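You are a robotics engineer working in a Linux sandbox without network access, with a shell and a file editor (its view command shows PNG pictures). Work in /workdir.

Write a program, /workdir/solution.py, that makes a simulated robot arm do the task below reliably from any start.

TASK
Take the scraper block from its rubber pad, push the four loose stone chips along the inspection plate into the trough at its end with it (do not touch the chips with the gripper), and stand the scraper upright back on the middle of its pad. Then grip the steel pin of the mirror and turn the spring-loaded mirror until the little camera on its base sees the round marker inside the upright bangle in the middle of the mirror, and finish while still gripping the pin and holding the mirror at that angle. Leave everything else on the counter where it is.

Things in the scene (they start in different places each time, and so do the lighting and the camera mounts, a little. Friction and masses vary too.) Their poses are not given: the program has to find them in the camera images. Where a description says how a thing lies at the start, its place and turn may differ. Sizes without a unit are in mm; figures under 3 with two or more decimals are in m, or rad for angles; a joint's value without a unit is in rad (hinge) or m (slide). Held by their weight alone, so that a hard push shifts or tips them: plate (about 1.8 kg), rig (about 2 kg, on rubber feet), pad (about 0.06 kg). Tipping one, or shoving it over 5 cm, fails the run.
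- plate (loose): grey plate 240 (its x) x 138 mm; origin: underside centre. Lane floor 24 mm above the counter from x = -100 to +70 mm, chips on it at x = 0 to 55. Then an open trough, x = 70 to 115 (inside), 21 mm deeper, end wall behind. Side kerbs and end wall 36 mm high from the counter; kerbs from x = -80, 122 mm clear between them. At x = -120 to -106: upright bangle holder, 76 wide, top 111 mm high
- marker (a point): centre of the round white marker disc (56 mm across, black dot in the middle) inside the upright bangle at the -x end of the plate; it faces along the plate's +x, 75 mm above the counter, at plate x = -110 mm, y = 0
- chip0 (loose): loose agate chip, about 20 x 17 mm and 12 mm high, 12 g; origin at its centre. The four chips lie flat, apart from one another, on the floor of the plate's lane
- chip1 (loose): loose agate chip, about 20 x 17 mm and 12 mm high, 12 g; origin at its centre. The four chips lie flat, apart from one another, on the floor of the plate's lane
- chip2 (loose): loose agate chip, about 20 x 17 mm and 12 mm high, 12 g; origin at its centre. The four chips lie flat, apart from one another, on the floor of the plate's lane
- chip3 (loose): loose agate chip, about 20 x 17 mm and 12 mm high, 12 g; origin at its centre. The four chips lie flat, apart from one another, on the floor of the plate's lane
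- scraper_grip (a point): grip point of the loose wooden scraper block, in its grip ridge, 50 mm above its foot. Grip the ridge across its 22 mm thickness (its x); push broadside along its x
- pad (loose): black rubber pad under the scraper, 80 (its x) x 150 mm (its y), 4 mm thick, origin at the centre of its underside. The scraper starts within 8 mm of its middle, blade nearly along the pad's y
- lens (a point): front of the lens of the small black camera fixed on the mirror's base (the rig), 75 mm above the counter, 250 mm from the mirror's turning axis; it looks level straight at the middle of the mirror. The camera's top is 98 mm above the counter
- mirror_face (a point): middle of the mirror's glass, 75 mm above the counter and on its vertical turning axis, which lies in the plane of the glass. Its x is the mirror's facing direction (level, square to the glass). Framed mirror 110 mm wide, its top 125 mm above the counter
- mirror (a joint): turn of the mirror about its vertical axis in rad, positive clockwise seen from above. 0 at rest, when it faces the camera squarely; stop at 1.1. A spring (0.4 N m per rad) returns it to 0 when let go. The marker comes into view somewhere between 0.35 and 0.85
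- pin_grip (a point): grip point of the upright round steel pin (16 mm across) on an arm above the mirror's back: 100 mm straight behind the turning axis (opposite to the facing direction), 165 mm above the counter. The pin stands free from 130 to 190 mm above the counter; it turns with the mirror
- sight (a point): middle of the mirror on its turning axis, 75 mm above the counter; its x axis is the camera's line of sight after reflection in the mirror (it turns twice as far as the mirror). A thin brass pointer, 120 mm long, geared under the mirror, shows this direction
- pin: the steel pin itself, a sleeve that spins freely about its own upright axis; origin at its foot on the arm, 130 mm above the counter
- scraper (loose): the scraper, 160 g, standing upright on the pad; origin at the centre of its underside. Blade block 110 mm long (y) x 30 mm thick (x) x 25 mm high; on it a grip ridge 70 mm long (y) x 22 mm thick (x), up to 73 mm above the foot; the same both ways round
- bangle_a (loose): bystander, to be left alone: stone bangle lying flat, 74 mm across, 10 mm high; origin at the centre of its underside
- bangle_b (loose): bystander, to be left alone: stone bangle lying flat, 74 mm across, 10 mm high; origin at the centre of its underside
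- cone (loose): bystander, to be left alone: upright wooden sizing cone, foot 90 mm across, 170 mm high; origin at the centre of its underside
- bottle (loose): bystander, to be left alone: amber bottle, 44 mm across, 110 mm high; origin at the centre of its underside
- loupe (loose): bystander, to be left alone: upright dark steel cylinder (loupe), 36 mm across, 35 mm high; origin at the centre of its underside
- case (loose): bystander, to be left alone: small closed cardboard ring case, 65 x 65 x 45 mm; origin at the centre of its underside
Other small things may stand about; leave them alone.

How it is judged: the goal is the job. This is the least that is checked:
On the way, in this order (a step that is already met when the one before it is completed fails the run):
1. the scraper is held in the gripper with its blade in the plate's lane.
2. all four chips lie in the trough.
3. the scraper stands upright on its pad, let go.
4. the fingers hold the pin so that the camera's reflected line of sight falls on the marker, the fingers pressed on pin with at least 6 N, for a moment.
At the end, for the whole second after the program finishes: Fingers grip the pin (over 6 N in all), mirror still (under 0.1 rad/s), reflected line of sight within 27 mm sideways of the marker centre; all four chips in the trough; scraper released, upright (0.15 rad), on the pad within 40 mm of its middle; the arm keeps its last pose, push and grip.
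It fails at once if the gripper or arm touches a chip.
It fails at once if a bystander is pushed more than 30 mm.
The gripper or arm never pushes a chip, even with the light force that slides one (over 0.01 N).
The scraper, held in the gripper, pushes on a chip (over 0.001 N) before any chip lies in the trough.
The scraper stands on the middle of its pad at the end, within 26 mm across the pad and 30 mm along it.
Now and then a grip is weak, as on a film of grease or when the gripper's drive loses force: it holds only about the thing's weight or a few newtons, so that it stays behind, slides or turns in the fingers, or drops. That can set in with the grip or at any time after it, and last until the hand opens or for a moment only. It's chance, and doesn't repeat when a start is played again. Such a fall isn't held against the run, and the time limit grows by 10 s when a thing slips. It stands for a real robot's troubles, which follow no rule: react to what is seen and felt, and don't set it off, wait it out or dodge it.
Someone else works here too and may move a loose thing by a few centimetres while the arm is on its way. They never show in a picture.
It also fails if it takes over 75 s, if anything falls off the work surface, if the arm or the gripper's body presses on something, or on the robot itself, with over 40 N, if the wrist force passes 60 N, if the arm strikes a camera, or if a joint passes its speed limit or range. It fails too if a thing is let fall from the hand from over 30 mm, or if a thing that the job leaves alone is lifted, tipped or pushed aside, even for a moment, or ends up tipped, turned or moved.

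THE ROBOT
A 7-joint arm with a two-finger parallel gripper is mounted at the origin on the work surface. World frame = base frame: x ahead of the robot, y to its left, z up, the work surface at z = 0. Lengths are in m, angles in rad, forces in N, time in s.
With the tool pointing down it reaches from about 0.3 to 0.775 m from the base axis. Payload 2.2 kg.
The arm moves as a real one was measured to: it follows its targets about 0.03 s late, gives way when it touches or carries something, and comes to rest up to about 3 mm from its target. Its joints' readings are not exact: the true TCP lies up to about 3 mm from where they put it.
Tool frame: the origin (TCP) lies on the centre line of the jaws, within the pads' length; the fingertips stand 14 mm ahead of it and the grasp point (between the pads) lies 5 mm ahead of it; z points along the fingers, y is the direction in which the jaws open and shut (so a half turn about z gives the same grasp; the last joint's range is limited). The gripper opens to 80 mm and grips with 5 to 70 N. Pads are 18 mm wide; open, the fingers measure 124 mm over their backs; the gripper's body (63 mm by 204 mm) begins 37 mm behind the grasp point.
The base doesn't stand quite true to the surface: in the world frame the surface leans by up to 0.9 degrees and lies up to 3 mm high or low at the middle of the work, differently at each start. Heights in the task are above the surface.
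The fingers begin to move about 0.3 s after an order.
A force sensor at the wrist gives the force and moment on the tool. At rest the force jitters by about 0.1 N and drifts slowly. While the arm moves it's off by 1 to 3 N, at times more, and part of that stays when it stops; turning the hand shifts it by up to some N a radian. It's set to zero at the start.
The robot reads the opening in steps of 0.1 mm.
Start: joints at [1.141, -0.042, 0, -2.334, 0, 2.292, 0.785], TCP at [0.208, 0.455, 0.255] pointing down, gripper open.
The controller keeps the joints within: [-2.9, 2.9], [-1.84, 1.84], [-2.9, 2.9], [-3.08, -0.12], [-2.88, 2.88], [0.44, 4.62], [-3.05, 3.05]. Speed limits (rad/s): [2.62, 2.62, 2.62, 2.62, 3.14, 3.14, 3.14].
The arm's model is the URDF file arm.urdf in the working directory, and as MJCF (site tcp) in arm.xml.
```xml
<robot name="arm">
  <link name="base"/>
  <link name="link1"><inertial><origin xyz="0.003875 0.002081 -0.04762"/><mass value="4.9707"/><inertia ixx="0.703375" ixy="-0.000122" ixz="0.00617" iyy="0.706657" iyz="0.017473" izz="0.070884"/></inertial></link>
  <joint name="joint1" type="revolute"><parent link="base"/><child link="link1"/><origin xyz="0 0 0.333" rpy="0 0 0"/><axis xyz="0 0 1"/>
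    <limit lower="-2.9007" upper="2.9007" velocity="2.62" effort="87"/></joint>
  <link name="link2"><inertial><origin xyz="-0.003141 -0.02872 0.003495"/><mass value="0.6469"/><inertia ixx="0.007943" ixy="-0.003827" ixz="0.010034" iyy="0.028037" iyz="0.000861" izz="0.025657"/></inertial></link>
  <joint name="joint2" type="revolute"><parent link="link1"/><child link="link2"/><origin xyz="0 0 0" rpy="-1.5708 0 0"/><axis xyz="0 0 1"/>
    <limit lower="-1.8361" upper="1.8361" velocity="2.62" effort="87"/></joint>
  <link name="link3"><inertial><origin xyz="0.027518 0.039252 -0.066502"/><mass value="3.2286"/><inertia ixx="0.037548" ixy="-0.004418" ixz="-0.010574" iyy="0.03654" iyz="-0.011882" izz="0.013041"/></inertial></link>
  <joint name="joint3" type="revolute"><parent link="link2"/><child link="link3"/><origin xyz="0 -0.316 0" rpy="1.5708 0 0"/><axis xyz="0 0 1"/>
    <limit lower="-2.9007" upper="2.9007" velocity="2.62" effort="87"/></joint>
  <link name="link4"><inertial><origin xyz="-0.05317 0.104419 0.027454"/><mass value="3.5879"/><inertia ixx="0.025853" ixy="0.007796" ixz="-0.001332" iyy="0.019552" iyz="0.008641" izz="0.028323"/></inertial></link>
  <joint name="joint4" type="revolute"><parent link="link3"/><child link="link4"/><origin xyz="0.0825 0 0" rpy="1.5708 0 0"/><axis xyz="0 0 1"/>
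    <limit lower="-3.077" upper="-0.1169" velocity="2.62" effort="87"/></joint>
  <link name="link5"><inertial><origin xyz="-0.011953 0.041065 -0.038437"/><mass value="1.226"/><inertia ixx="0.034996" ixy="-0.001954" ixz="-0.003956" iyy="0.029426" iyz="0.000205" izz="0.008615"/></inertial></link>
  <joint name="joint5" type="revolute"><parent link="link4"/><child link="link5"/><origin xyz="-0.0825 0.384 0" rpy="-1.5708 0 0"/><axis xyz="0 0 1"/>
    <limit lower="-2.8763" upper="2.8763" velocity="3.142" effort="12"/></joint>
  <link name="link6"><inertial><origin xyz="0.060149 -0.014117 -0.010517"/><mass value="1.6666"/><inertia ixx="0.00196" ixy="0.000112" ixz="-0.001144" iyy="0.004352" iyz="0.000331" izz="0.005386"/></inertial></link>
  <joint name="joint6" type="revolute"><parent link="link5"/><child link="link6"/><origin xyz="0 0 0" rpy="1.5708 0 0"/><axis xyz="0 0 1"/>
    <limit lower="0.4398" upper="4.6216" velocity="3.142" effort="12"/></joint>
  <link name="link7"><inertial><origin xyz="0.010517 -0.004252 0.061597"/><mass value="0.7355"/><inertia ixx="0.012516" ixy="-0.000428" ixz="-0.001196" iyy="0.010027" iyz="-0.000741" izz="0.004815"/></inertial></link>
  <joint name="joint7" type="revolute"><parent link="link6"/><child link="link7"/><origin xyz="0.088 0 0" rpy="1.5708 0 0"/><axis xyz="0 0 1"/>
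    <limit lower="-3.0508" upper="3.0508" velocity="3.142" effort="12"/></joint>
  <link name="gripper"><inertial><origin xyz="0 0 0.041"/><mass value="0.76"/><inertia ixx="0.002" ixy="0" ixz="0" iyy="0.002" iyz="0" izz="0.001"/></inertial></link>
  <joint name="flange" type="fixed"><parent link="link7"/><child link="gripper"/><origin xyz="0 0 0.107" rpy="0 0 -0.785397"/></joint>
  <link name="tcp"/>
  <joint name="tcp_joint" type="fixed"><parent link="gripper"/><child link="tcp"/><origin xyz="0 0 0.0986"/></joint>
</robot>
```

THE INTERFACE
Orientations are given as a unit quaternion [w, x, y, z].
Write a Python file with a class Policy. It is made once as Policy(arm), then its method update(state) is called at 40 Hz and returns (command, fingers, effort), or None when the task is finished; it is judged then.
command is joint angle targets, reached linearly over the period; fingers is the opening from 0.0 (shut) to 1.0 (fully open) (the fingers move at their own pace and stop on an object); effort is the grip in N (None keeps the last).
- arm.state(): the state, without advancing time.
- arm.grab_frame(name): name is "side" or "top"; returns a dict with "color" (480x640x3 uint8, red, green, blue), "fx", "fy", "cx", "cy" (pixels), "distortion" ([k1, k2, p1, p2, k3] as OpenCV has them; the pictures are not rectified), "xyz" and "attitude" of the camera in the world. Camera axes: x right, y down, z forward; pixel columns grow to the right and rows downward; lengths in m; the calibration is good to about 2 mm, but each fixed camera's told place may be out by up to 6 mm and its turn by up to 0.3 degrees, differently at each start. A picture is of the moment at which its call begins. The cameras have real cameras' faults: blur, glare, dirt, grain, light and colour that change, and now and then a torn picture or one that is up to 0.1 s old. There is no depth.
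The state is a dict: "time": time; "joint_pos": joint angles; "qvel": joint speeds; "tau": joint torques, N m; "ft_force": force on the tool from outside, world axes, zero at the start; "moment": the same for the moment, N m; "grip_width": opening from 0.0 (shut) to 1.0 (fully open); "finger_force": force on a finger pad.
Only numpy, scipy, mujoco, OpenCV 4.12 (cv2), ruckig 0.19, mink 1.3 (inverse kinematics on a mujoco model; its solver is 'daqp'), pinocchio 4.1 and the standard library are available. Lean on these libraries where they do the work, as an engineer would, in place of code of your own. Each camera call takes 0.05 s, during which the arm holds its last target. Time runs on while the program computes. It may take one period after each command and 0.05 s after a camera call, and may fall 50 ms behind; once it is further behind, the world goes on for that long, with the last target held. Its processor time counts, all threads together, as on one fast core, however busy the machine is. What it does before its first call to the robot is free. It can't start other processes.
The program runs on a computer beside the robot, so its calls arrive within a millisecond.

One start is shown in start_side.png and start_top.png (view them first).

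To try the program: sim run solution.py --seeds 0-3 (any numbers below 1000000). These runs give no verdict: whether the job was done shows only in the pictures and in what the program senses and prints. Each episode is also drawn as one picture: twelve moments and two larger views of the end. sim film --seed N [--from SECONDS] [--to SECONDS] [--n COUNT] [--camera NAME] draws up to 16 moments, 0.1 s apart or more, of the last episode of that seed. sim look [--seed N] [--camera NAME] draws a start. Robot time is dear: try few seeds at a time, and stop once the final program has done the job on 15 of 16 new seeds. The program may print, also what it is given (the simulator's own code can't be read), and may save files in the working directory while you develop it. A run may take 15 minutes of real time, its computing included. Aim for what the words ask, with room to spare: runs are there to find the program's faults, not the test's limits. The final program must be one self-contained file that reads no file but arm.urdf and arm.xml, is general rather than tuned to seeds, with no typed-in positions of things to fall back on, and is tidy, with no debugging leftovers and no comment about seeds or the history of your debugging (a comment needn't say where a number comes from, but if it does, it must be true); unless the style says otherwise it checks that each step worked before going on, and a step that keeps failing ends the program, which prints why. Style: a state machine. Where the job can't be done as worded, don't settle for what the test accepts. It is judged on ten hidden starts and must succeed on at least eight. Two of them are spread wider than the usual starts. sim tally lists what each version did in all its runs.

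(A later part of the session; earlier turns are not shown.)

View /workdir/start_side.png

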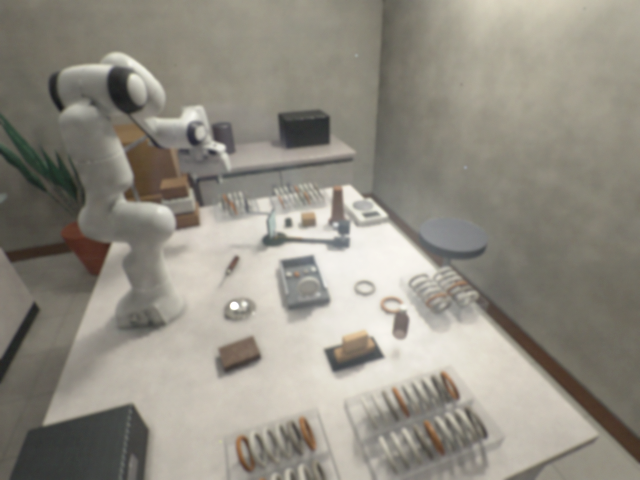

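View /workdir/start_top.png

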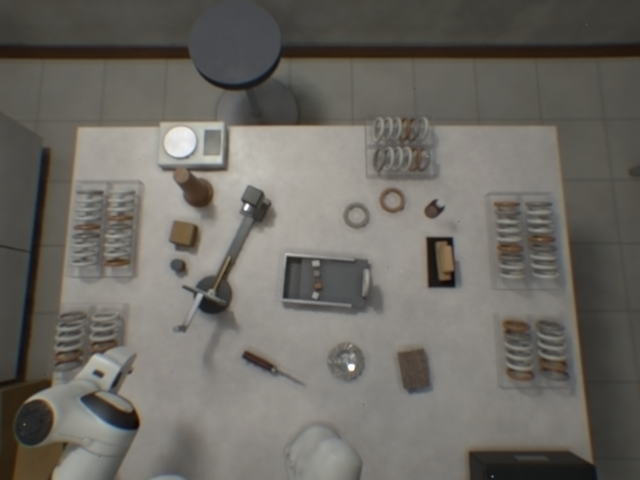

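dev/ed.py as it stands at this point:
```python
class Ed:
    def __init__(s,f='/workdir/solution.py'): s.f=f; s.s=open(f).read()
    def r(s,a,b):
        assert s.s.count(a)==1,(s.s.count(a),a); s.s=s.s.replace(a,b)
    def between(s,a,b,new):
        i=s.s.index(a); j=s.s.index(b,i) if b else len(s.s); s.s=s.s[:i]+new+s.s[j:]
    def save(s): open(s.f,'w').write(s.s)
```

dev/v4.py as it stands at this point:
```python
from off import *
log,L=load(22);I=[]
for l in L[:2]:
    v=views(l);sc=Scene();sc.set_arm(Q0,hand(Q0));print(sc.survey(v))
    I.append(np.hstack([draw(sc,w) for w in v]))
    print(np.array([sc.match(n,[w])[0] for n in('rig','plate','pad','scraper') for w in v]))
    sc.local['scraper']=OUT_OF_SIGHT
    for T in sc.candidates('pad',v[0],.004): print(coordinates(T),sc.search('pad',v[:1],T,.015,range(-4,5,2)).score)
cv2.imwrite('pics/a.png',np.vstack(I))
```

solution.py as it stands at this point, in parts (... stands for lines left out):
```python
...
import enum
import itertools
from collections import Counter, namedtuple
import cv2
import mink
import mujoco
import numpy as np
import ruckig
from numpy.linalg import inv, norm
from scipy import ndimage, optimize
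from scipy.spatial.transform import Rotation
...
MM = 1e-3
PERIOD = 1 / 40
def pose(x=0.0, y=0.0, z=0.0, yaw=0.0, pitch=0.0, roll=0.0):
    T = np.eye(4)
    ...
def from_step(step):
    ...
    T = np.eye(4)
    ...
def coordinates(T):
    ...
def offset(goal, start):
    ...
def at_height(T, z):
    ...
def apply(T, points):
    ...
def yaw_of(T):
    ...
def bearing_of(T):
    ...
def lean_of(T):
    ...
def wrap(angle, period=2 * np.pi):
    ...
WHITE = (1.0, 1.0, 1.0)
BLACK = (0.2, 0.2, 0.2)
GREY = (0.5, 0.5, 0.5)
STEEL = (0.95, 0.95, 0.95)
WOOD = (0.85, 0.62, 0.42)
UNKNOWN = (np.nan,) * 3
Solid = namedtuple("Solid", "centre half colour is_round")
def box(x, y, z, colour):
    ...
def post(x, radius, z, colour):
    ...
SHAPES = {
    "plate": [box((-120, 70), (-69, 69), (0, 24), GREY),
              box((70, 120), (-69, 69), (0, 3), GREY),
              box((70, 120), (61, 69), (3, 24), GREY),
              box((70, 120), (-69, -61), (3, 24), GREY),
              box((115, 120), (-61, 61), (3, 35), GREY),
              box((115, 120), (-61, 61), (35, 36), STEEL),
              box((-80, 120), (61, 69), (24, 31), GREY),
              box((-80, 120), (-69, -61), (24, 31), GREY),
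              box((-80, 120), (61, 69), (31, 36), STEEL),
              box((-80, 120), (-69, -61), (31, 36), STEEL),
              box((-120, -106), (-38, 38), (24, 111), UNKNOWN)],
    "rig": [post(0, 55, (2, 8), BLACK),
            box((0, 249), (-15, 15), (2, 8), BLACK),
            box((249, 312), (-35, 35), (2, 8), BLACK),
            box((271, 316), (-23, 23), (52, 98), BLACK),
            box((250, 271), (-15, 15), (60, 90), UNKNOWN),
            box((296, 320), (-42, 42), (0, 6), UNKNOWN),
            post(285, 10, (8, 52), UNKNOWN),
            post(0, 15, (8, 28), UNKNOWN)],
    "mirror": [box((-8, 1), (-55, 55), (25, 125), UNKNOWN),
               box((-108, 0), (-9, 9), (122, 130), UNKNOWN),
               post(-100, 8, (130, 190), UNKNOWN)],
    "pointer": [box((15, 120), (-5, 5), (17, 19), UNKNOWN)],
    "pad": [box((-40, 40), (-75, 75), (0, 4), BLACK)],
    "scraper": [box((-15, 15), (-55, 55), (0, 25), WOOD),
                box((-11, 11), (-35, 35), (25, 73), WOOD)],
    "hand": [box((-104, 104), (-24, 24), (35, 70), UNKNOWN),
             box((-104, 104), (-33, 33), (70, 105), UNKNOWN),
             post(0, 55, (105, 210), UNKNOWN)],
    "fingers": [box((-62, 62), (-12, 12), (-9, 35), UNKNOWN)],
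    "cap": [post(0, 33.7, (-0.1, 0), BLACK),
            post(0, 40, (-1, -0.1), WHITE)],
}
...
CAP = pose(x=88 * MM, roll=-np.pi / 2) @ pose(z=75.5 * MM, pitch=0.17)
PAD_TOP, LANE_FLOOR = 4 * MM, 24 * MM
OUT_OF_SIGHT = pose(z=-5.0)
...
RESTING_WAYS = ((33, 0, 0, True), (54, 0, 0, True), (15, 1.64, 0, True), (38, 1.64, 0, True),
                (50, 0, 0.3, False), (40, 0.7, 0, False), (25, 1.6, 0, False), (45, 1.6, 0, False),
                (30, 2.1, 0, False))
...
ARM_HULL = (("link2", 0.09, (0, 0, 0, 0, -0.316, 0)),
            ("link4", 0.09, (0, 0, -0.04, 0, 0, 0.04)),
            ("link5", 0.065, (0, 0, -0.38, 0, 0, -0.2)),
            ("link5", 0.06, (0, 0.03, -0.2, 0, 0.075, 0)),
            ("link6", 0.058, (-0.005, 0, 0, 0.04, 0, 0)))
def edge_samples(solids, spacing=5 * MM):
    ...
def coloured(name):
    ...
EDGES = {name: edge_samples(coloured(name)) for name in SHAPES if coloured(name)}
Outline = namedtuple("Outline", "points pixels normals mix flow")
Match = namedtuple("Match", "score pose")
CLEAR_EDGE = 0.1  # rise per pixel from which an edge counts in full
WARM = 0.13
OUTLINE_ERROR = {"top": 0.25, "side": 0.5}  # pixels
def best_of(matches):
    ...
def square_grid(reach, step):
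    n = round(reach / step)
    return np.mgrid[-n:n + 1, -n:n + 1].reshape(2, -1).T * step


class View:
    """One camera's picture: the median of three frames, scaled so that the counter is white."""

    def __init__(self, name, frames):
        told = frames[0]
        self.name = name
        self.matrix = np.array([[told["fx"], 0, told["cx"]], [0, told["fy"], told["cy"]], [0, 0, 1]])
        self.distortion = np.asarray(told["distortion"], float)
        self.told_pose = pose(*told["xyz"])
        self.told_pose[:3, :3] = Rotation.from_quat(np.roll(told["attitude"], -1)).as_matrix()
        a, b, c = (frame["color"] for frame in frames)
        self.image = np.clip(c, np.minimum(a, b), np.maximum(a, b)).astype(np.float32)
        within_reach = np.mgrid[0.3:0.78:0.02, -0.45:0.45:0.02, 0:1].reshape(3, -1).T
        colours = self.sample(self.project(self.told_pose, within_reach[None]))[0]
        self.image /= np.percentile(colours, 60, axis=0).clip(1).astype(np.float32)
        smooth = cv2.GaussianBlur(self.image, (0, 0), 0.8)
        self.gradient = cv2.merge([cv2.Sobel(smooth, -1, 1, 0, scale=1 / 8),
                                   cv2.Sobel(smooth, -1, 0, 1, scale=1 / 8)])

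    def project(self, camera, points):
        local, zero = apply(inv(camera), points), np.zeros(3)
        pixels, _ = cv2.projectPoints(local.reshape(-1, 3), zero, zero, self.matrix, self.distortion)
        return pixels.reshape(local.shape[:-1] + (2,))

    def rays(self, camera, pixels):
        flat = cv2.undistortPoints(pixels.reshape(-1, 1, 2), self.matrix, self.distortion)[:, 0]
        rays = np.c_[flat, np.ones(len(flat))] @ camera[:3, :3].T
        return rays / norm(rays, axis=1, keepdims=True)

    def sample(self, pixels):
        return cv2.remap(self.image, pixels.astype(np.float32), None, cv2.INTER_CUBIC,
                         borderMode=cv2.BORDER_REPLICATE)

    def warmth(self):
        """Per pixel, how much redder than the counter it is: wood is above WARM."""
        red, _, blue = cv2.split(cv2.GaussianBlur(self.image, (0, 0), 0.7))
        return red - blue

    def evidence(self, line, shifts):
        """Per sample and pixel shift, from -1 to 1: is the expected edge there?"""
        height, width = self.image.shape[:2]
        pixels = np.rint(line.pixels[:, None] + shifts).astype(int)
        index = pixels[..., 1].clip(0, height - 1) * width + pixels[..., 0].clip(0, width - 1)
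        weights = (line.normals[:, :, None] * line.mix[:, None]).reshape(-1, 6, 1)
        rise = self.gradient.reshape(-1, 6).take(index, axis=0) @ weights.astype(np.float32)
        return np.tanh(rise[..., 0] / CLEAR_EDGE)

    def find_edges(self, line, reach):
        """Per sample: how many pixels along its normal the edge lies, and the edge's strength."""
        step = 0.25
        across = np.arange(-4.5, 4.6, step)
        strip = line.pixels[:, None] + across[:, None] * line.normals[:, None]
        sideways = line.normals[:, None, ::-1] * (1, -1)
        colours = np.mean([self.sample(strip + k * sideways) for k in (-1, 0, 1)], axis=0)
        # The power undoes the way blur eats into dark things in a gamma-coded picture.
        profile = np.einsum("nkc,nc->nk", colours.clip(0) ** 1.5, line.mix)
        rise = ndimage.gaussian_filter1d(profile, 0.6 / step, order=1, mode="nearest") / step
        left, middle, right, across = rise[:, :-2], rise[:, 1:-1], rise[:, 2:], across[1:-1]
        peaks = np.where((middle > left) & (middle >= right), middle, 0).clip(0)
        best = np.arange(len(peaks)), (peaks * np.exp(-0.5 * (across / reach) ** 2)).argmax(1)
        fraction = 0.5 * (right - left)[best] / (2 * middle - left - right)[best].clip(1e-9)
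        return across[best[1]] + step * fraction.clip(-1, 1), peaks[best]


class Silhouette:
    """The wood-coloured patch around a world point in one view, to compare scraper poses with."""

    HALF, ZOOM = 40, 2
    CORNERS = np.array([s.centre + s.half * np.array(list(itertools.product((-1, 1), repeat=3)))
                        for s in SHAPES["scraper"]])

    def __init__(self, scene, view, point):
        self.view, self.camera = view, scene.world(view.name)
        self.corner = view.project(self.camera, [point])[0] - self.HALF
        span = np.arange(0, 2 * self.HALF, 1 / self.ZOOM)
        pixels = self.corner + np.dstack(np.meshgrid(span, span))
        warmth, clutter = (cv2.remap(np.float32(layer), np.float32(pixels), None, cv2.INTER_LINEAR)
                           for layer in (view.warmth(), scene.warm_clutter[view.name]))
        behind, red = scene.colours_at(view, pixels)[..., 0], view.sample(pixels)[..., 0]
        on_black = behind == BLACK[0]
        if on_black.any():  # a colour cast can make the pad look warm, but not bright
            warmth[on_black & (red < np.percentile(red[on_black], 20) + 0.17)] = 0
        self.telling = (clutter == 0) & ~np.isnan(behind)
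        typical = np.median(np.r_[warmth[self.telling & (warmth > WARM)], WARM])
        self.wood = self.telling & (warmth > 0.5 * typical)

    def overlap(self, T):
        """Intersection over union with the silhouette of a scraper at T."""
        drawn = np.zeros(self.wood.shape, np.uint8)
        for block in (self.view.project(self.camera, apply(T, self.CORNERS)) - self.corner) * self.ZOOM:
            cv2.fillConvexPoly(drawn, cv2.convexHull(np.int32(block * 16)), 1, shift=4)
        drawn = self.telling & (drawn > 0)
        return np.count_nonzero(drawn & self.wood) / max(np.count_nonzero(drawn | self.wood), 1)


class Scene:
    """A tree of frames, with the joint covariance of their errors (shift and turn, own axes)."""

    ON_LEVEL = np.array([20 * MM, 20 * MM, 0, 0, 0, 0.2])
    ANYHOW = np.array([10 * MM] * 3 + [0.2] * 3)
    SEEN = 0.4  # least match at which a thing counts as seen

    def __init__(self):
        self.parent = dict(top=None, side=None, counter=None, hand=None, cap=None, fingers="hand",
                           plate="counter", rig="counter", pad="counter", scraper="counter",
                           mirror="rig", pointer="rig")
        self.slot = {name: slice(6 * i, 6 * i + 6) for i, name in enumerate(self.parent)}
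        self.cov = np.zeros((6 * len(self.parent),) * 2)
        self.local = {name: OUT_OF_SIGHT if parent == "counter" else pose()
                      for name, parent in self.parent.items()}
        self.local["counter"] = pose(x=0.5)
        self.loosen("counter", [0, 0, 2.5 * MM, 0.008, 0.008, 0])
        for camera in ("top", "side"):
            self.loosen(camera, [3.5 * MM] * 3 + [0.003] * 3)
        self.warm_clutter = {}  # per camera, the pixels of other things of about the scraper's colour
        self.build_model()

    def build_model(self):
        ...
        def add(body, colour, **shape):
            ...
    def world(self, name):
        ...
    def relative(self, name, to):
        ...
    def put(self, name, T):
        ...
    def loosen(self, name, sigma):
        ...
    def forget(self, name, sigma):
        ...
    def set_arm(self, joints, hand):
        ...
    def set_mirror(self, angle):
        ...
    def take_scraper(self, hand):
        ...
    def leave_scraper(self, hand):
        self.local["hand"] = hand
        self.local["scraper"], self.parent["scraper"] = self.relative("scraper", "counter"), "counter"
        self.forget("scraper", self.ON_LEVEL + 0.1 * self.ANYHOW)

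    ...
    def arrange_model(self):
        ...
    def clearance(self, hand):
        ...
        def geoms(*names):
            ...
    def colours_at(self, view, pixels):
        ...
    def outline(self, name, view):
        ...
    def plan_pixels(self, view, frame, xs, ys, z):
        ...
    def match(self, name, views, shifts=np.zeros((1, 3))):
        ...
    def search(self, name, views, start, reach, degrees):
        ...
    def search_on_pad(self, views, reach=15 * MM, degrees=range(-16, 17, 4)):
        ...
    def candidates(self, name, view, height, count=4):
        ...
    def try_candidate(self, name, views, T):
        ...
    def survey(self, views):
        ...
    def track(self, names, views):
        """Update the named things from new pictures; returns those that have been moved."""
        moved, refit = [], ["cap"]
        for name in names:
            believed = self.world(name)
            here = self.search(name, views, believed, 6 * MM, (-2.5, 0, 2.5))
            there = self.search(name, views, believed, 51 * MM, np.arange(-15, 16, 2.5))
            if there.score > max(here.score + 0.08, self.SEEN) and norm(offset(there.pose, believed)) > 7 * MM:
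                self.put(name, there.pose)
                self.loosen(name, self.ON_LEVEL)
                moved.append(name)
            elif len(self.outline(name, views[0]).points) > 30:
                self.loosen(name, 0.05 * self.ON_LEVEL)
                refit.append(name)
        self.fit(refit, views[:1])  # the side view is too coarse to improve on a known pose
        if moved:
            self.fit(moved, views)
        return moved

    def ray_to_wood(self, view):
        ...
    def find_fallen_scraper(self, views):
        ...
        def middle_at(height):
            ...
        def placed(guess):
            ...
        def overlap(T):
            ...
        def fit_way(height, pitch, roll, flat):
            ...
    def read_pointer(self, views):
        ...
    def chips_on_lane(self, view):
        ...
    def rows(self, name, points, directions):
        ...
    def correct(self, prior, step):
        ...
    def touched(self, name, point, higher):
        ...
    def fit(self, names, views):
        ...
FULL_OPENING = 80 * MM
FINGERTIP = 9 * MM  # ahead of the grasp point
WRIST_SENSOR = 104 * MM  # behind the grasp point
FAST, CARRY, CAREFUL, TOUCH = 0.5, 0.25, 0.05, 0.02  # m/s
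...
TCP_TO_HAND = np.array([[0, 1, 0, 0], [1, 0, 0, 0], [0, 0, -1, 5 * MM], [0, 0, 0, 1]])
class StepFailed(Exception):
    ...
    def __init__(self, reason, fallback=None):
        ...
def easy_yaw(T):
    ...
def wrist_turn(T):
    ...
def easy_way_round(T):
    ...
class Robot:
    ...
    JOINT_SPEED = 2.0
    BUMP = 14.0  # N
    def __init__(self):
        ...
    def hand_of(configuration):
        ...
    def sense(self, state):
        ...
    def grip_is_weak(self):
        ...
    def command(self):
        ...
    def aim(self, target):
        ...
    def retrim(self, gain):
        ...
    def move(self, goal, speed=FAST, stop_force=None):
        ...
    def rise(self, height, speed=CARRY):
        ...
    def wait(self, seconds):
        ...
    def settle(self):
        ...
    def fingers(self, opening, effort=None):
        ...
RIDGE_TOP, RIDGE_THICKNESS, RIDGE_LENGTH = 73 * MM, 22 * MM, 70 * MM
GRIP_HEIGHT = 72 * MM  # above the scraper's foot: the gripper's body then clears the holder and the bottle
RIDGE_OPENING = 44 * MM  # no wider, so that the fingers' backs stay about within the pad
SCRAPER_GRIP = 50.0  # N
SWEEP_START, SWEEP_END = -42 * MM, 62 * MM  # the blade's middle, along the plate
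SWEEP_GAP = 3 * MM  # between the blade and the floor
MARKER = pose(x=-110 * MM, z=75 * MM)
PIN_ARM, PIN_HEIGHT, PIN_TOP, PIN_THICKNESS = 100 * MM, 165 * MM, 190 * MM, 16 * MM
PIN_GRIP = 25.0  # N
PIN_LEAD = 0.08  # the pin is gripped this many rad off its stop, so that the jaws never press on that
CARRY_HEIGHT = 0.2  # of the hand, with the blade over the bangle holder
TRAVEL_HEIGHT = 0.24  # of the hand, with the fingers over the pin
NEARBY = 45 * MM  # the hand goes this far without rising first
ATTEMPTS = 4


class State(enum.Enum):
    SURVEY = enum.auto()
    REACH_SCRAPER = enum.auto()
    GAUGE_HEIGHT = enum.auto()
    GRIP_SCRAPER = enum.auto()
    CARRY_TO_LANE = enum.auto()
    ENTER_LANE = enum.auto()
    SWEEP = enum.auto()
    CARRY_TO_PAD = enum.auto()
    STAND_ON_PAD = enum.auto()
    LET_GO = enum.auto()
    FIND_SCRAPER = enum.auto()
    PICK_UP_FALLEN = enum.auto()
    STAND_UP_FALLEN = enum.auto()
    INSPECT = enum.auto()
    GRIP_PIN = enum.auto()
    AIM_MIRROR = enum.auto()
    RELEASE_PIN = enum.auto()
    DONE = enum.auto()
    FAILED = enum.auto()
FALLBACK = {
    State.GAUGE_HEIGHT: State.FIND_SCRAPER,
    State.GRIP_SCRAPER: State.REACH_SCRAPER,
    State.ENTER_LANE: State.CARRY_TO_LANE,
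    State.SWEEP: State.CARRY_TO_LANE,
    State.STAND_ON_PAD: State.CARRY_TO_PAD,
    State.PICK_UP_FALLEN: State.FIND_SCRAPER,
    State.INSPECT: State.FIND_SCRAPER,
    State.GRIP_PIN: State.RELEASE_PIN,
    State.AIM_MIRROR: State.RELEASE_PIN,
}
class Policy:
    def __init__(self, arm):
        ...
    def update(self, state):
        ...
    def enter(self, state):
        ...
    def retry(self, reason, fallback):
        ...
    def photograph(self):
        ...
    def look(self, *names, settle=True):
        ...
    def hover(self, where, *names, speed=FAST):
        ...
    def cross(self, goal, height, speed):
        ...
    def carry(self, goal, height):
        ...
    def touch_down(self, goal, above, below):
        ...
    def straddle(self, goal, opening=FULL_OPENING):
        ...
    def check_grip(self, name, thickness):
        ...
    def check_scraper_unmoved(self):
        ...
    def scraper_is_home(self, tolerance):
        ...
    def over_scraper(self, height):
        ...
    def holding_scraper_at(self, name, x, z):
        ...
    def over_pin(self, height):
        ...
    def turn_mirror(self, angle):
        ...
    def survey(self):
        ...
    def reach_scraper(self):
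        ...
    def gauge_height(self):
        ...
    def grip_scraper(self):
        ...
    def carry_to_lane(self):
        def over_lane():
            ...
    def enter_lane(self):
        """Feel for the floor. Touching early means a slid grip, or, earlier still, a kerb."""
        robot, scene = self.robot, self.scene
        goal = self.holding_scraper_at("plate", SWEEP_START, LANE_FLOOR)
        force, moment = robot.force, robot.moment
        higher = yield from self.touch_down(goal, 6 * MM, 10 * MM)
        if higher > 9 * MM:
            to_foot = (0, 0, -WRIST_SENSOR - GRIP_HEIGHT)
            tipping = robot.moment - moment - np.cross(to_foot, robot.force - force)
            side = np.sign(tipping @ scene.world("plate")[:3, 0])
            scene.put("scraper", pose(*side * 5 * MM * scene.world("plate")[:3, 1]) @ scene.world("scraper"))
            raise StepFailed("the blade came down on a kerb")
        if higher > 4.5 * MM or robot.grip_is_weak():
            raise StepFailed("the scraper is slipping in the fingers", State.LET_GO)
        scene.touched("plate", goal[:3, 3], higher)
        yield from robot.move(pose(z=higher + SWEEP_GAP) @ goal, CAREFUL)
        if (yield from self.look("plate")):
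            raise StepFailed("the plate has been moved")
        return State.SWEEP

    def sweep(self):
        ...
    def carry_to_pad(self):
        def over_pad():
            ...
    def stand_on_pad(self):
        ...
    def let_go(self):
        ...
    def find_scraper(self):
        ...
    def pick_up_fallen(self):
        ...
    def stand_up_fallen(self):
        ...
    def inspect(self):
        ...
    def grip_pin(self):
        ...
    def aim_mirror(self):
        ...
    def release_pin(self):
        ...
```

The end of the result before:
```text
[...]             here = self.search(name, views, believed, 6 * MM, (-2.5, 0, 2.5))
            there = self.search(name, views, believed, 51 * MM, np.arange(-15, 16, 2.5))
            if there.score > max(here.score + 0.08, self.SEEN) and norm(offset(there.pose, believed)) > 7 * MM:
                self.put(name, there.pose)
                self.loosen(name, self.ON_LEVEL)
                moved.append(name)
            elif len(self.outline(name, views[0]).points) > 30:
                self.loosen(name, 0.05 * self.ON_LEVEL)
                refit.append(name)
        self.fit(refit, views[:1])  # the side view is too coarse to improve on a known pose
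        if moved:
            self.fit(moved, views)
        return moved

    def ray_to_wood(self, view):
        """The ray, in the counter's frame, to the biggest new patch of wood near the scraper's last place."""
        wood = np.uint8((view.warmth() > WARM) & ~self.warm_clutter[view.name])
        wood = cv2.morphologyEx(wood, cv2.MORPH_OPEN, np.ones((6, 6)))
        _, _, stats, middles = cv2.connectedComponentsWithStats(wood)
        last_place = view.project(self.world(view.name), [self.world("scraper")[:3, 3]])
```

```bash
cd /workdir; python3 - <<'E'
import sys; sys.path.insert(0,'dev')
from ed import Ed
e=Ed()
e.r("if higher > 9 * MM:","if higher > 7.5 * MM:")
e.r("    ANYHOW = np.array([10 * MM] * 3 + [0.2] * 3)\n","")
e.r("    ON_LEVEL = np.array([20 * MM, 20 * MM, 0, 0, 0, 0.2])\n","    ON_LEVEL = np.array([20 * MM, 20 * MM, 0, 0, 0, 0.2])  # uncertainty of a thing found roughly\n")
e.r("self.ON_LEVEL + 0.1 * self.ANYHOW","self.ON_LEVEL + (0, 0, 1 * MM, 0.02, 0.02, 0)")
e.r('''            if there.score > max(here.score + 0.08, self.SEEN) and norm(offset(there.pose, believed)) > 7 * MM:''','''            elsewhere = norm(offset(there.pose, believed)) > 7 * MM
            if elsewhere and there.score > max(here.score + 0.08, self.SEEN):''')
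e.r("CARRY_HEIGHT = 0.2 ","CARRY_HEIGHT = 0.205 ")
e.r('self.local["counter"] = pose(x=0.5)','self.local["counter"] = pose(x=0.5)  # it leans about the middle of the arm\'s reach')
e.r("            to_foot = (0, 0,","            # The moment tells which end of the blade lies further out than believed.\n            to_foot = (0, 0,")
e.save()
E
md5sum solution.py; grep -niE "seed|debug|#DEV|pickle" solution.py; for r in 1001-1004 1005-1008; do sim run solution.py --seeds $r | grep -v printed: | sed 's/peaks (.*limit)://'; done | tee dev/final1.txt
cat > dev/ends.py <<'E'
import cv2,re,sys,numpy as np
I=[]
for f in re.findall(r'/workdir/pics/\S+',open(sys.argv[1]).read()):
    a=cv2.imread(f)[675:,:600][140:330,170:480].astype(float);a=cv2.resize((a/np.percentile(a,99)).clip(0,1)**.7*255,None,fx=2.1,fy=2.1,interpolation=cv2.INTER_CUBIC).clip(0,255).astype(np.uint8);cv2.putText(a,f[-8:-4],(5,20),0,.7,(0,0,255),2);I.append(a)
while len(I)%3:I.append(0*I[0])
cv2.imwrite('pics/a.png',np.vstack([np.hstack(I[i:i+3]) for i in range(0,len(I),3)]))
E
python3 dev/ends.py dev/final1.txt
```

View /workdir/pics/a.png

```text
2f258e7228149f7cde71c146def653ca  solution.py
seed 1001: ran (43.53 s, 3.9 s of it while the program computed)
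   {'wrist_N': 6.52, 'joint_speed': 0.56}; upsets: ['rig was moved 31 mm at 30.5 s']
    GRIP_PIN: the mirror has been moved; trying again
    Done: the pointer aims 1 mm from the marker's centre.
seed 1002: ran (38.77 s, 3.77 s of it while the program computed)
   {'wrist_N': 8.93, 'joint_speed': 0.59}
    Done: the pointer aims 1 mm from the marker's centre.
seed 1003: ran (41.07 s, 4.19 s of it while the program computed)
   {'wrist_N': 7.19, 'joint_speed': 0.53}; upsets: ['rig was moved 34 mm at 18.4 s']
    Done: the pointer aims 2 mm from the marker's centre.
seed 1004: ran (40.5 s, 4.15 s of it while the program computed)
   {'wrist_N': 8.84, 'joint_speed': 0.65}; upsets: ['rig was moved 32 mm at 27.4 s']
    Done: the pointer aims 4 mm from the marker's centre.
seed 1001 drawn, picture: /workdir/pics/film_86_1001.png
seed 1002 drawn, picture: /workdir/pics/film_86_1002.png
seed 1003 drawn, picture: /workdir/pics/film_86_1003.png
seed 1004 drawn, picture: /workdir/pics/film_86_1004.png
4 run
seed 1005: ran (38.5 s, 3.32 s of it while the program computed)
   {'wrist_N': 8.3, 'joint_speed': 0.58}
    Done: the pointer aims 1 mm from the marker's centre.
seed 1006: ran (40.97 s, 4.02 s of it while the program computed)
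   {'wrist_N': 5.96, 'joint_speed': 0.56}; upsets: ['rig was moved 27 mm at 27.9 s']
    Done: the pointer aims 0 mm from the marker's centre.
seed 1007: ran (40.38 s, 3.92 s of it while the program computed)
   {'wrist_N': 6.25, 'joint_speed': 0.58}; upsets: ['rig was moved 19 mm at 3.3 s']
    Done: the pointer aims 0 mm from the marker's centre.
seed 1008: ran (40.47 s, 4.02 s of it while the program computed)
   {'wrist_N': 7.61, 'joint_speed': 0.6}; upsets: ['rig was moved 19 mm at 18.2 s']
    Done: the pointer aims 2 mm from the marker's centre.
seed 1005 drawn, picture: /workdir/pics/film_90_1005.png
seed 1006 drawn, picture: /workdir/pics/film_90_1006.png
seed 1007 drawn, picture: /workdir/pics/film_90_1007.png
seed 1008 drawn, picture: /workdir/pics/film_90_1008.png
4 run
```

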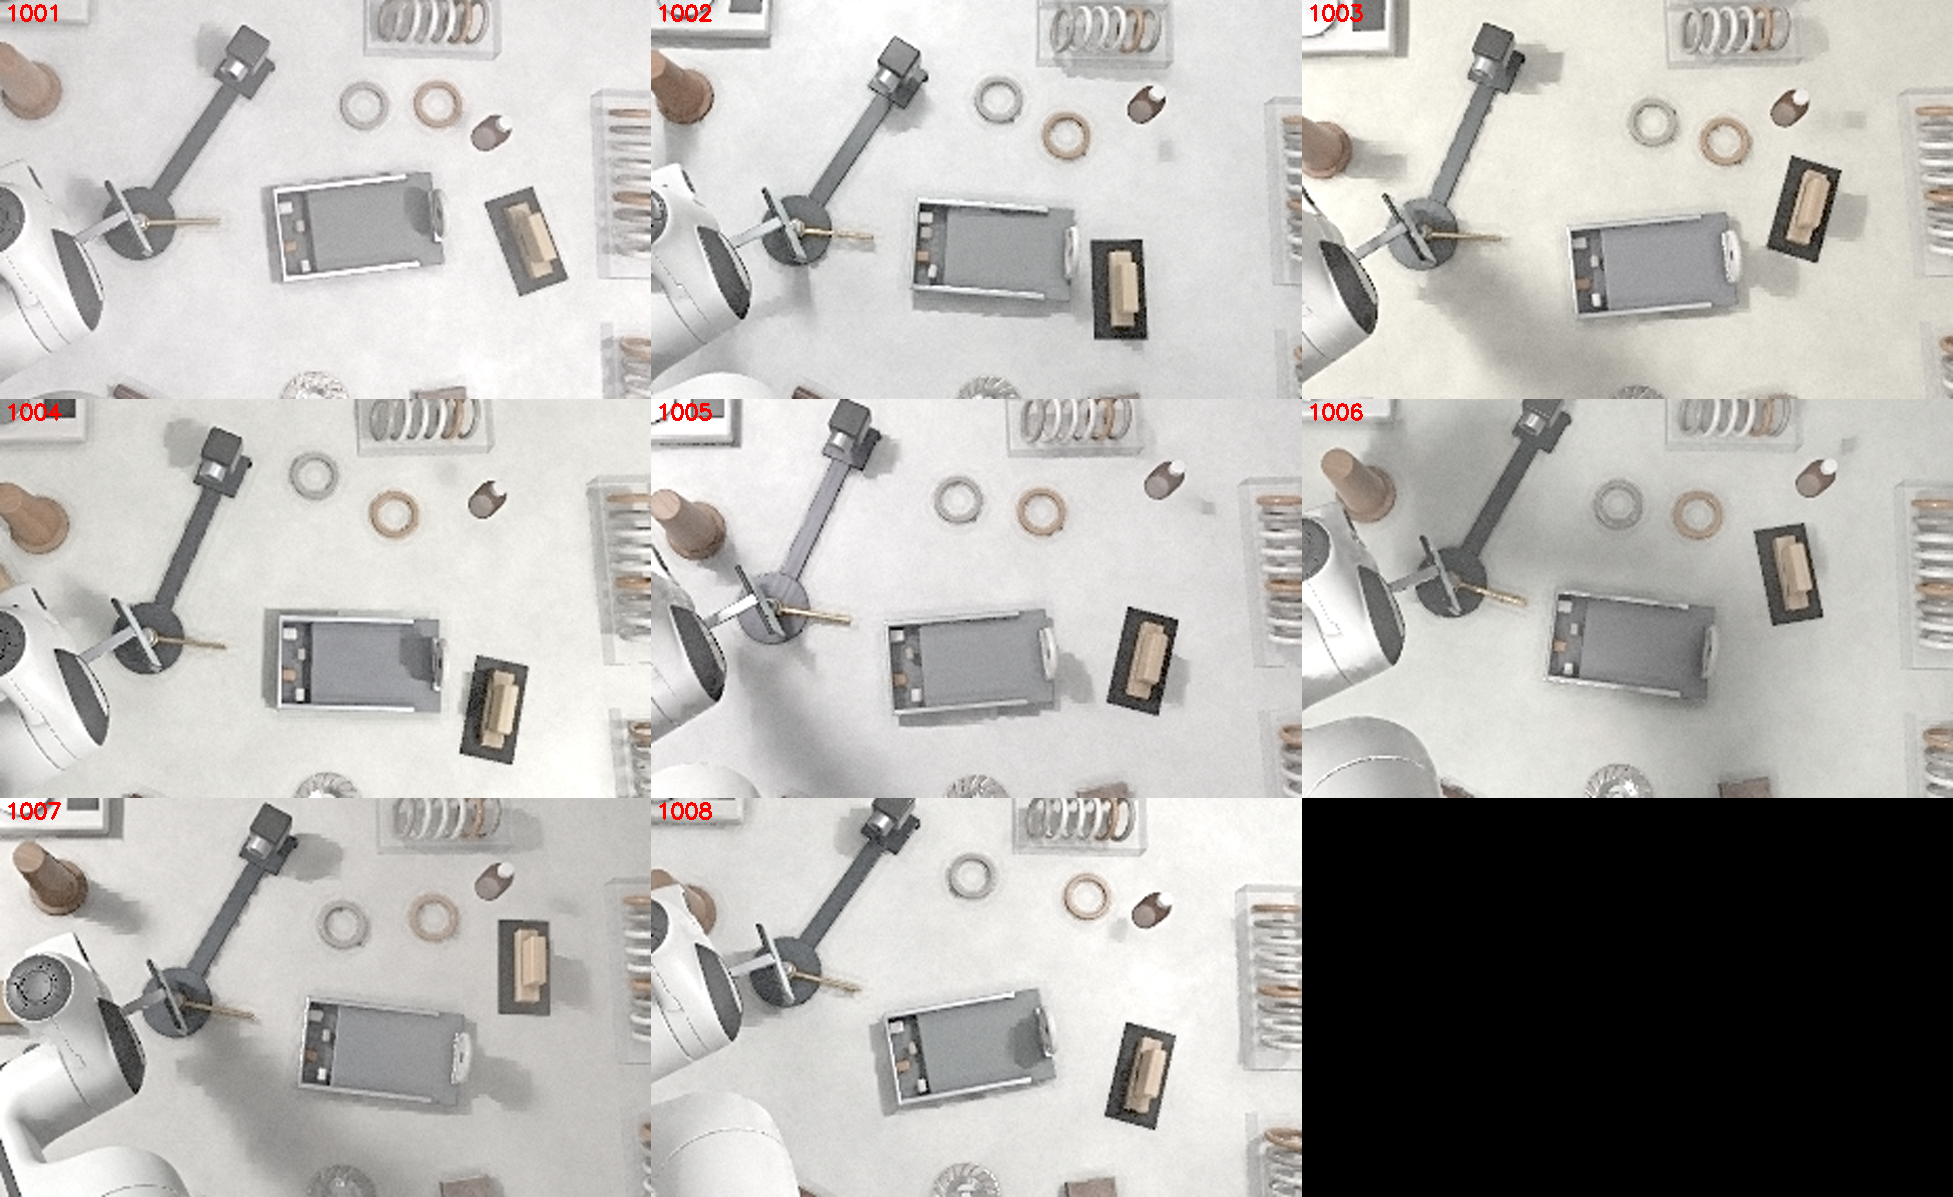

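```bash
cd /workdir; for r in 1009-1012 1013-1016; do sim run solution.py --seeds $r | grep -v printed: | sed 's/peaks (.*limit)://'; done | tee dev/final2.txt; python3 dev/ends.py dev/final2.txt; md5sum solution.py; sim tally
```

View /workdir/pics/a.png

```text
seed 1009: ran (51.96 s, 4.51 s of it while the program computed)
   {'wrist_N': 6.99, 'joint_speed': 0.6}; upsets: ['rig was moved 32 mm at 12.6 s']
    CARRY_TO_LANE: the scraper slipped out of the fingers; trying again
    Done: the pointer aims 4 mm from the marker's centre.
seed 1010: ran (37.98 s, 3.38 s of it while the program computed)
   {'wrist_N': 7.27, 'joint_speed': 0.59}
    Done: the pointer aims 1 mm from the marker's centre.
seed 1011: ran (40.94 s, 4.14 s of it while the program computed)
   {'wrist_N': 5.01, 'joint_speed': 0.53}; upsets: ['rig was moved 32 mm at 27.9 s']
    Done: the pointer aims 4 mm from the marker's centre.
seed 1012: ran (37.91 s, 3.38 s of it while the program computed)
   {'wrist_N': 7.83, 'joint_speed': 0.56}
    Done: the pointer aims 2 mm from the marker's centre.
seed 1009 drawn, picture: /workdir/pics/film_94_1009.png
seed 1010 drawn, picture: /workdir/pics/film_94_1010.png
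seed 1011 drawn, picture: /workdir/pics/film_94_1011.png
seed 1012 drawn, picture: /workdir/pics/film_94_1012.png
4 run
seed 1013: ran (40.58 s, 4.15 s of it while the program computed)
   {'wrist_N': 7.53, 'joint_speed': 0.51}; upsets: ['rig was moved 30 mm at 27.6 s']
    Done: the pointer aims 1 mm from the marker's centre.
seed 1014: ran (40.01 s, 3.58 s of it while the program computed)
   {'wrist_N': 6.35, 'joint_speed': 0.52}
    Done: the pointer aims 4 mm from the marker's centre.
seed 1015: ran (39.59 s, 3.89 s of it while the program computed)
   {'wrist_N': 6.44, 'joint_speed': 0.59}; upsets: ['rig was moved 29 mm at 18.1 s']
    Done: the pointer aims 1 mm from the marker's centre.
seed 1016: ran (42.77 s, 3.59 s of it while the program computed)
   {'wrist_N': 7.31, 'joint_speed': 0.53}; upsets: ['rig was moved 24 mm at 30.9 s']
    GRIP_PIN: the mirror has been moved; trying again
    Done: the pointer aims 0 mm from the marker's centre.
seed 1013 drawn, picture: /workdir/pics/film_98_1013.png
seed 1014 drawn, picture: /workdir/pics/film_98_1014.png
seed 1015 drawn, picture: /workdir/pics/film_98_1015.png
seed 1016 drawn, picture: /workdir/pics/film_98_1016.png
4 run
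2f258e7228149f7cde71c146def653ca  solution.py
versions 1-1: 16 runs
version 2, dev/exp1.py: 1 runs, on seeds 9; peak wrist force 6 N, highest fall 5 mm, largest shift of a thing to be left alone 0 mm
version 3, dev/logged.py: 3 runs, on seeds 0-2; peak wrist force 0 N, highest fall 0 mm, largest shift of a thing to be left alone 0 mm
version 4, dev/logged.py: 3 runs, on seeds 0-2; peak wrist force 7 N, highest fall 9 mm, largest shift of a thing to be left alone 0 mm
version 5, dev/logged.py: 4 runs, on seeds 0-3; peak wrist force 8 N, highest fall 9 mm, largest shift of a thing to be left alone 0 mm
version 6, dev/logged.py: 6 runs, on seeds 3-8; peak wrist force 9 N, highest fall 10 mm, largest shift of a thing to be left alone 0 mm
version 7, dev/logged.py: 4 runs, on seeds 10-13; peak wrist force 6 N, highest fall 97 mm, largest shift of a thing to be left alone 0 mm
version 8, dev/logged.py: 3 runs, on seeds 10,12-13; peak wrist force 8 N, highest fall 105 mm, largest shift of a thing to be left alone 0 mm
version 9, dev/logged.py: 3 runs, on seeds 12,14-15; peak wrist force 30 N, highest fall 104 mm, largest shift of a thing to be left alone 2 mm
version 10, dev/logged.py: 6 runs, on seeds 20-25; peak wrist force 10 N, highest fall 10 mm, largest shift of a thing to be left alone 0 mm
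version 11, dev/capture.py: 30 runs, on seeds 30-59; peak wrist force 0 N, highest fall 0 mm, largest shift of a thing to be left alone 0 mm
version 12, dev/logged.py: 3 runs, on seeds 31,36,44; peak wrist force 8 N, highest fall 8 mm, largest shift of a thing to be left alone 0 mm
version 13, solution.py as it stands: 16 runs, on seeds 1001-1016; peak wrist force 9 N, highest fall 10 mm, largest shift of a thing to be left alone 0 mm
```

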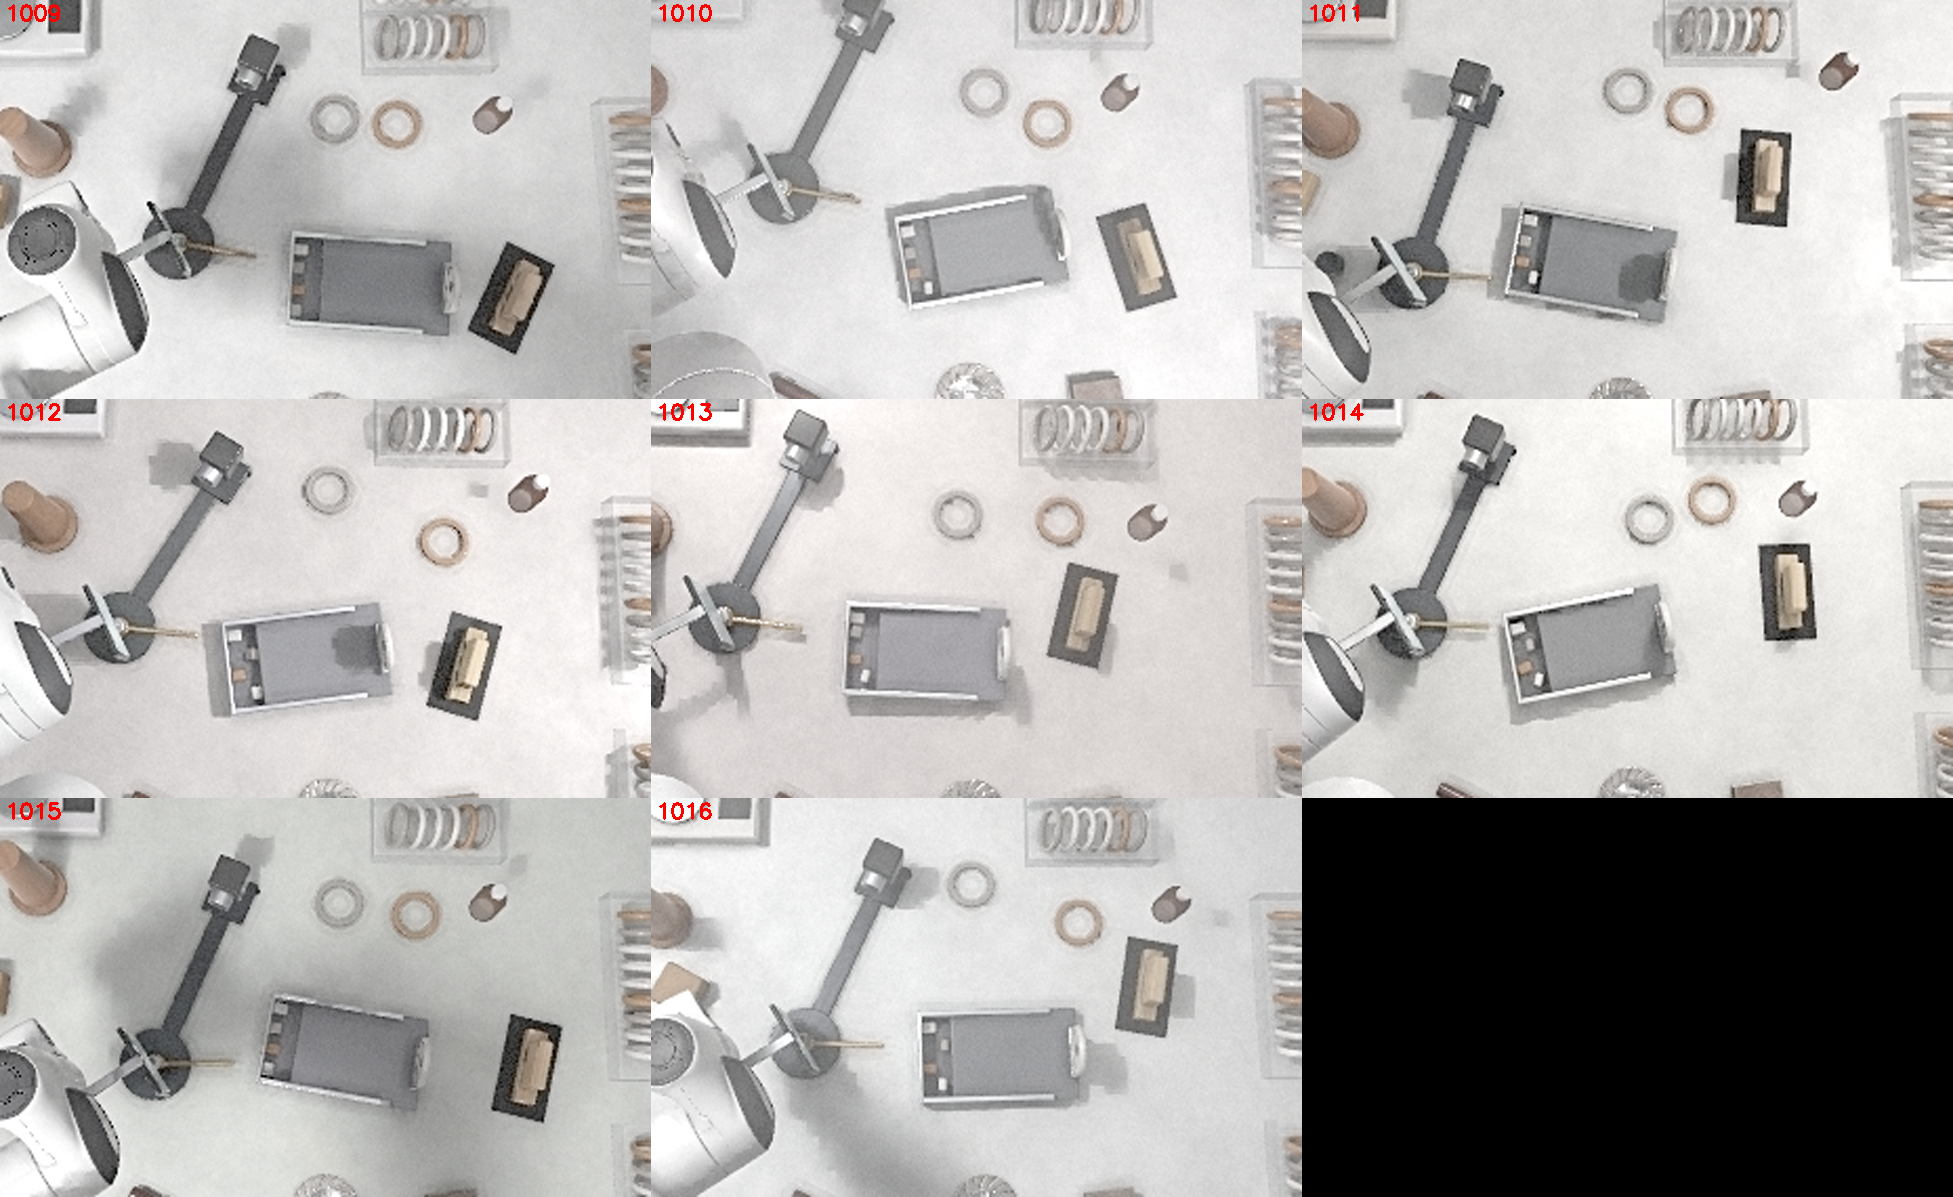

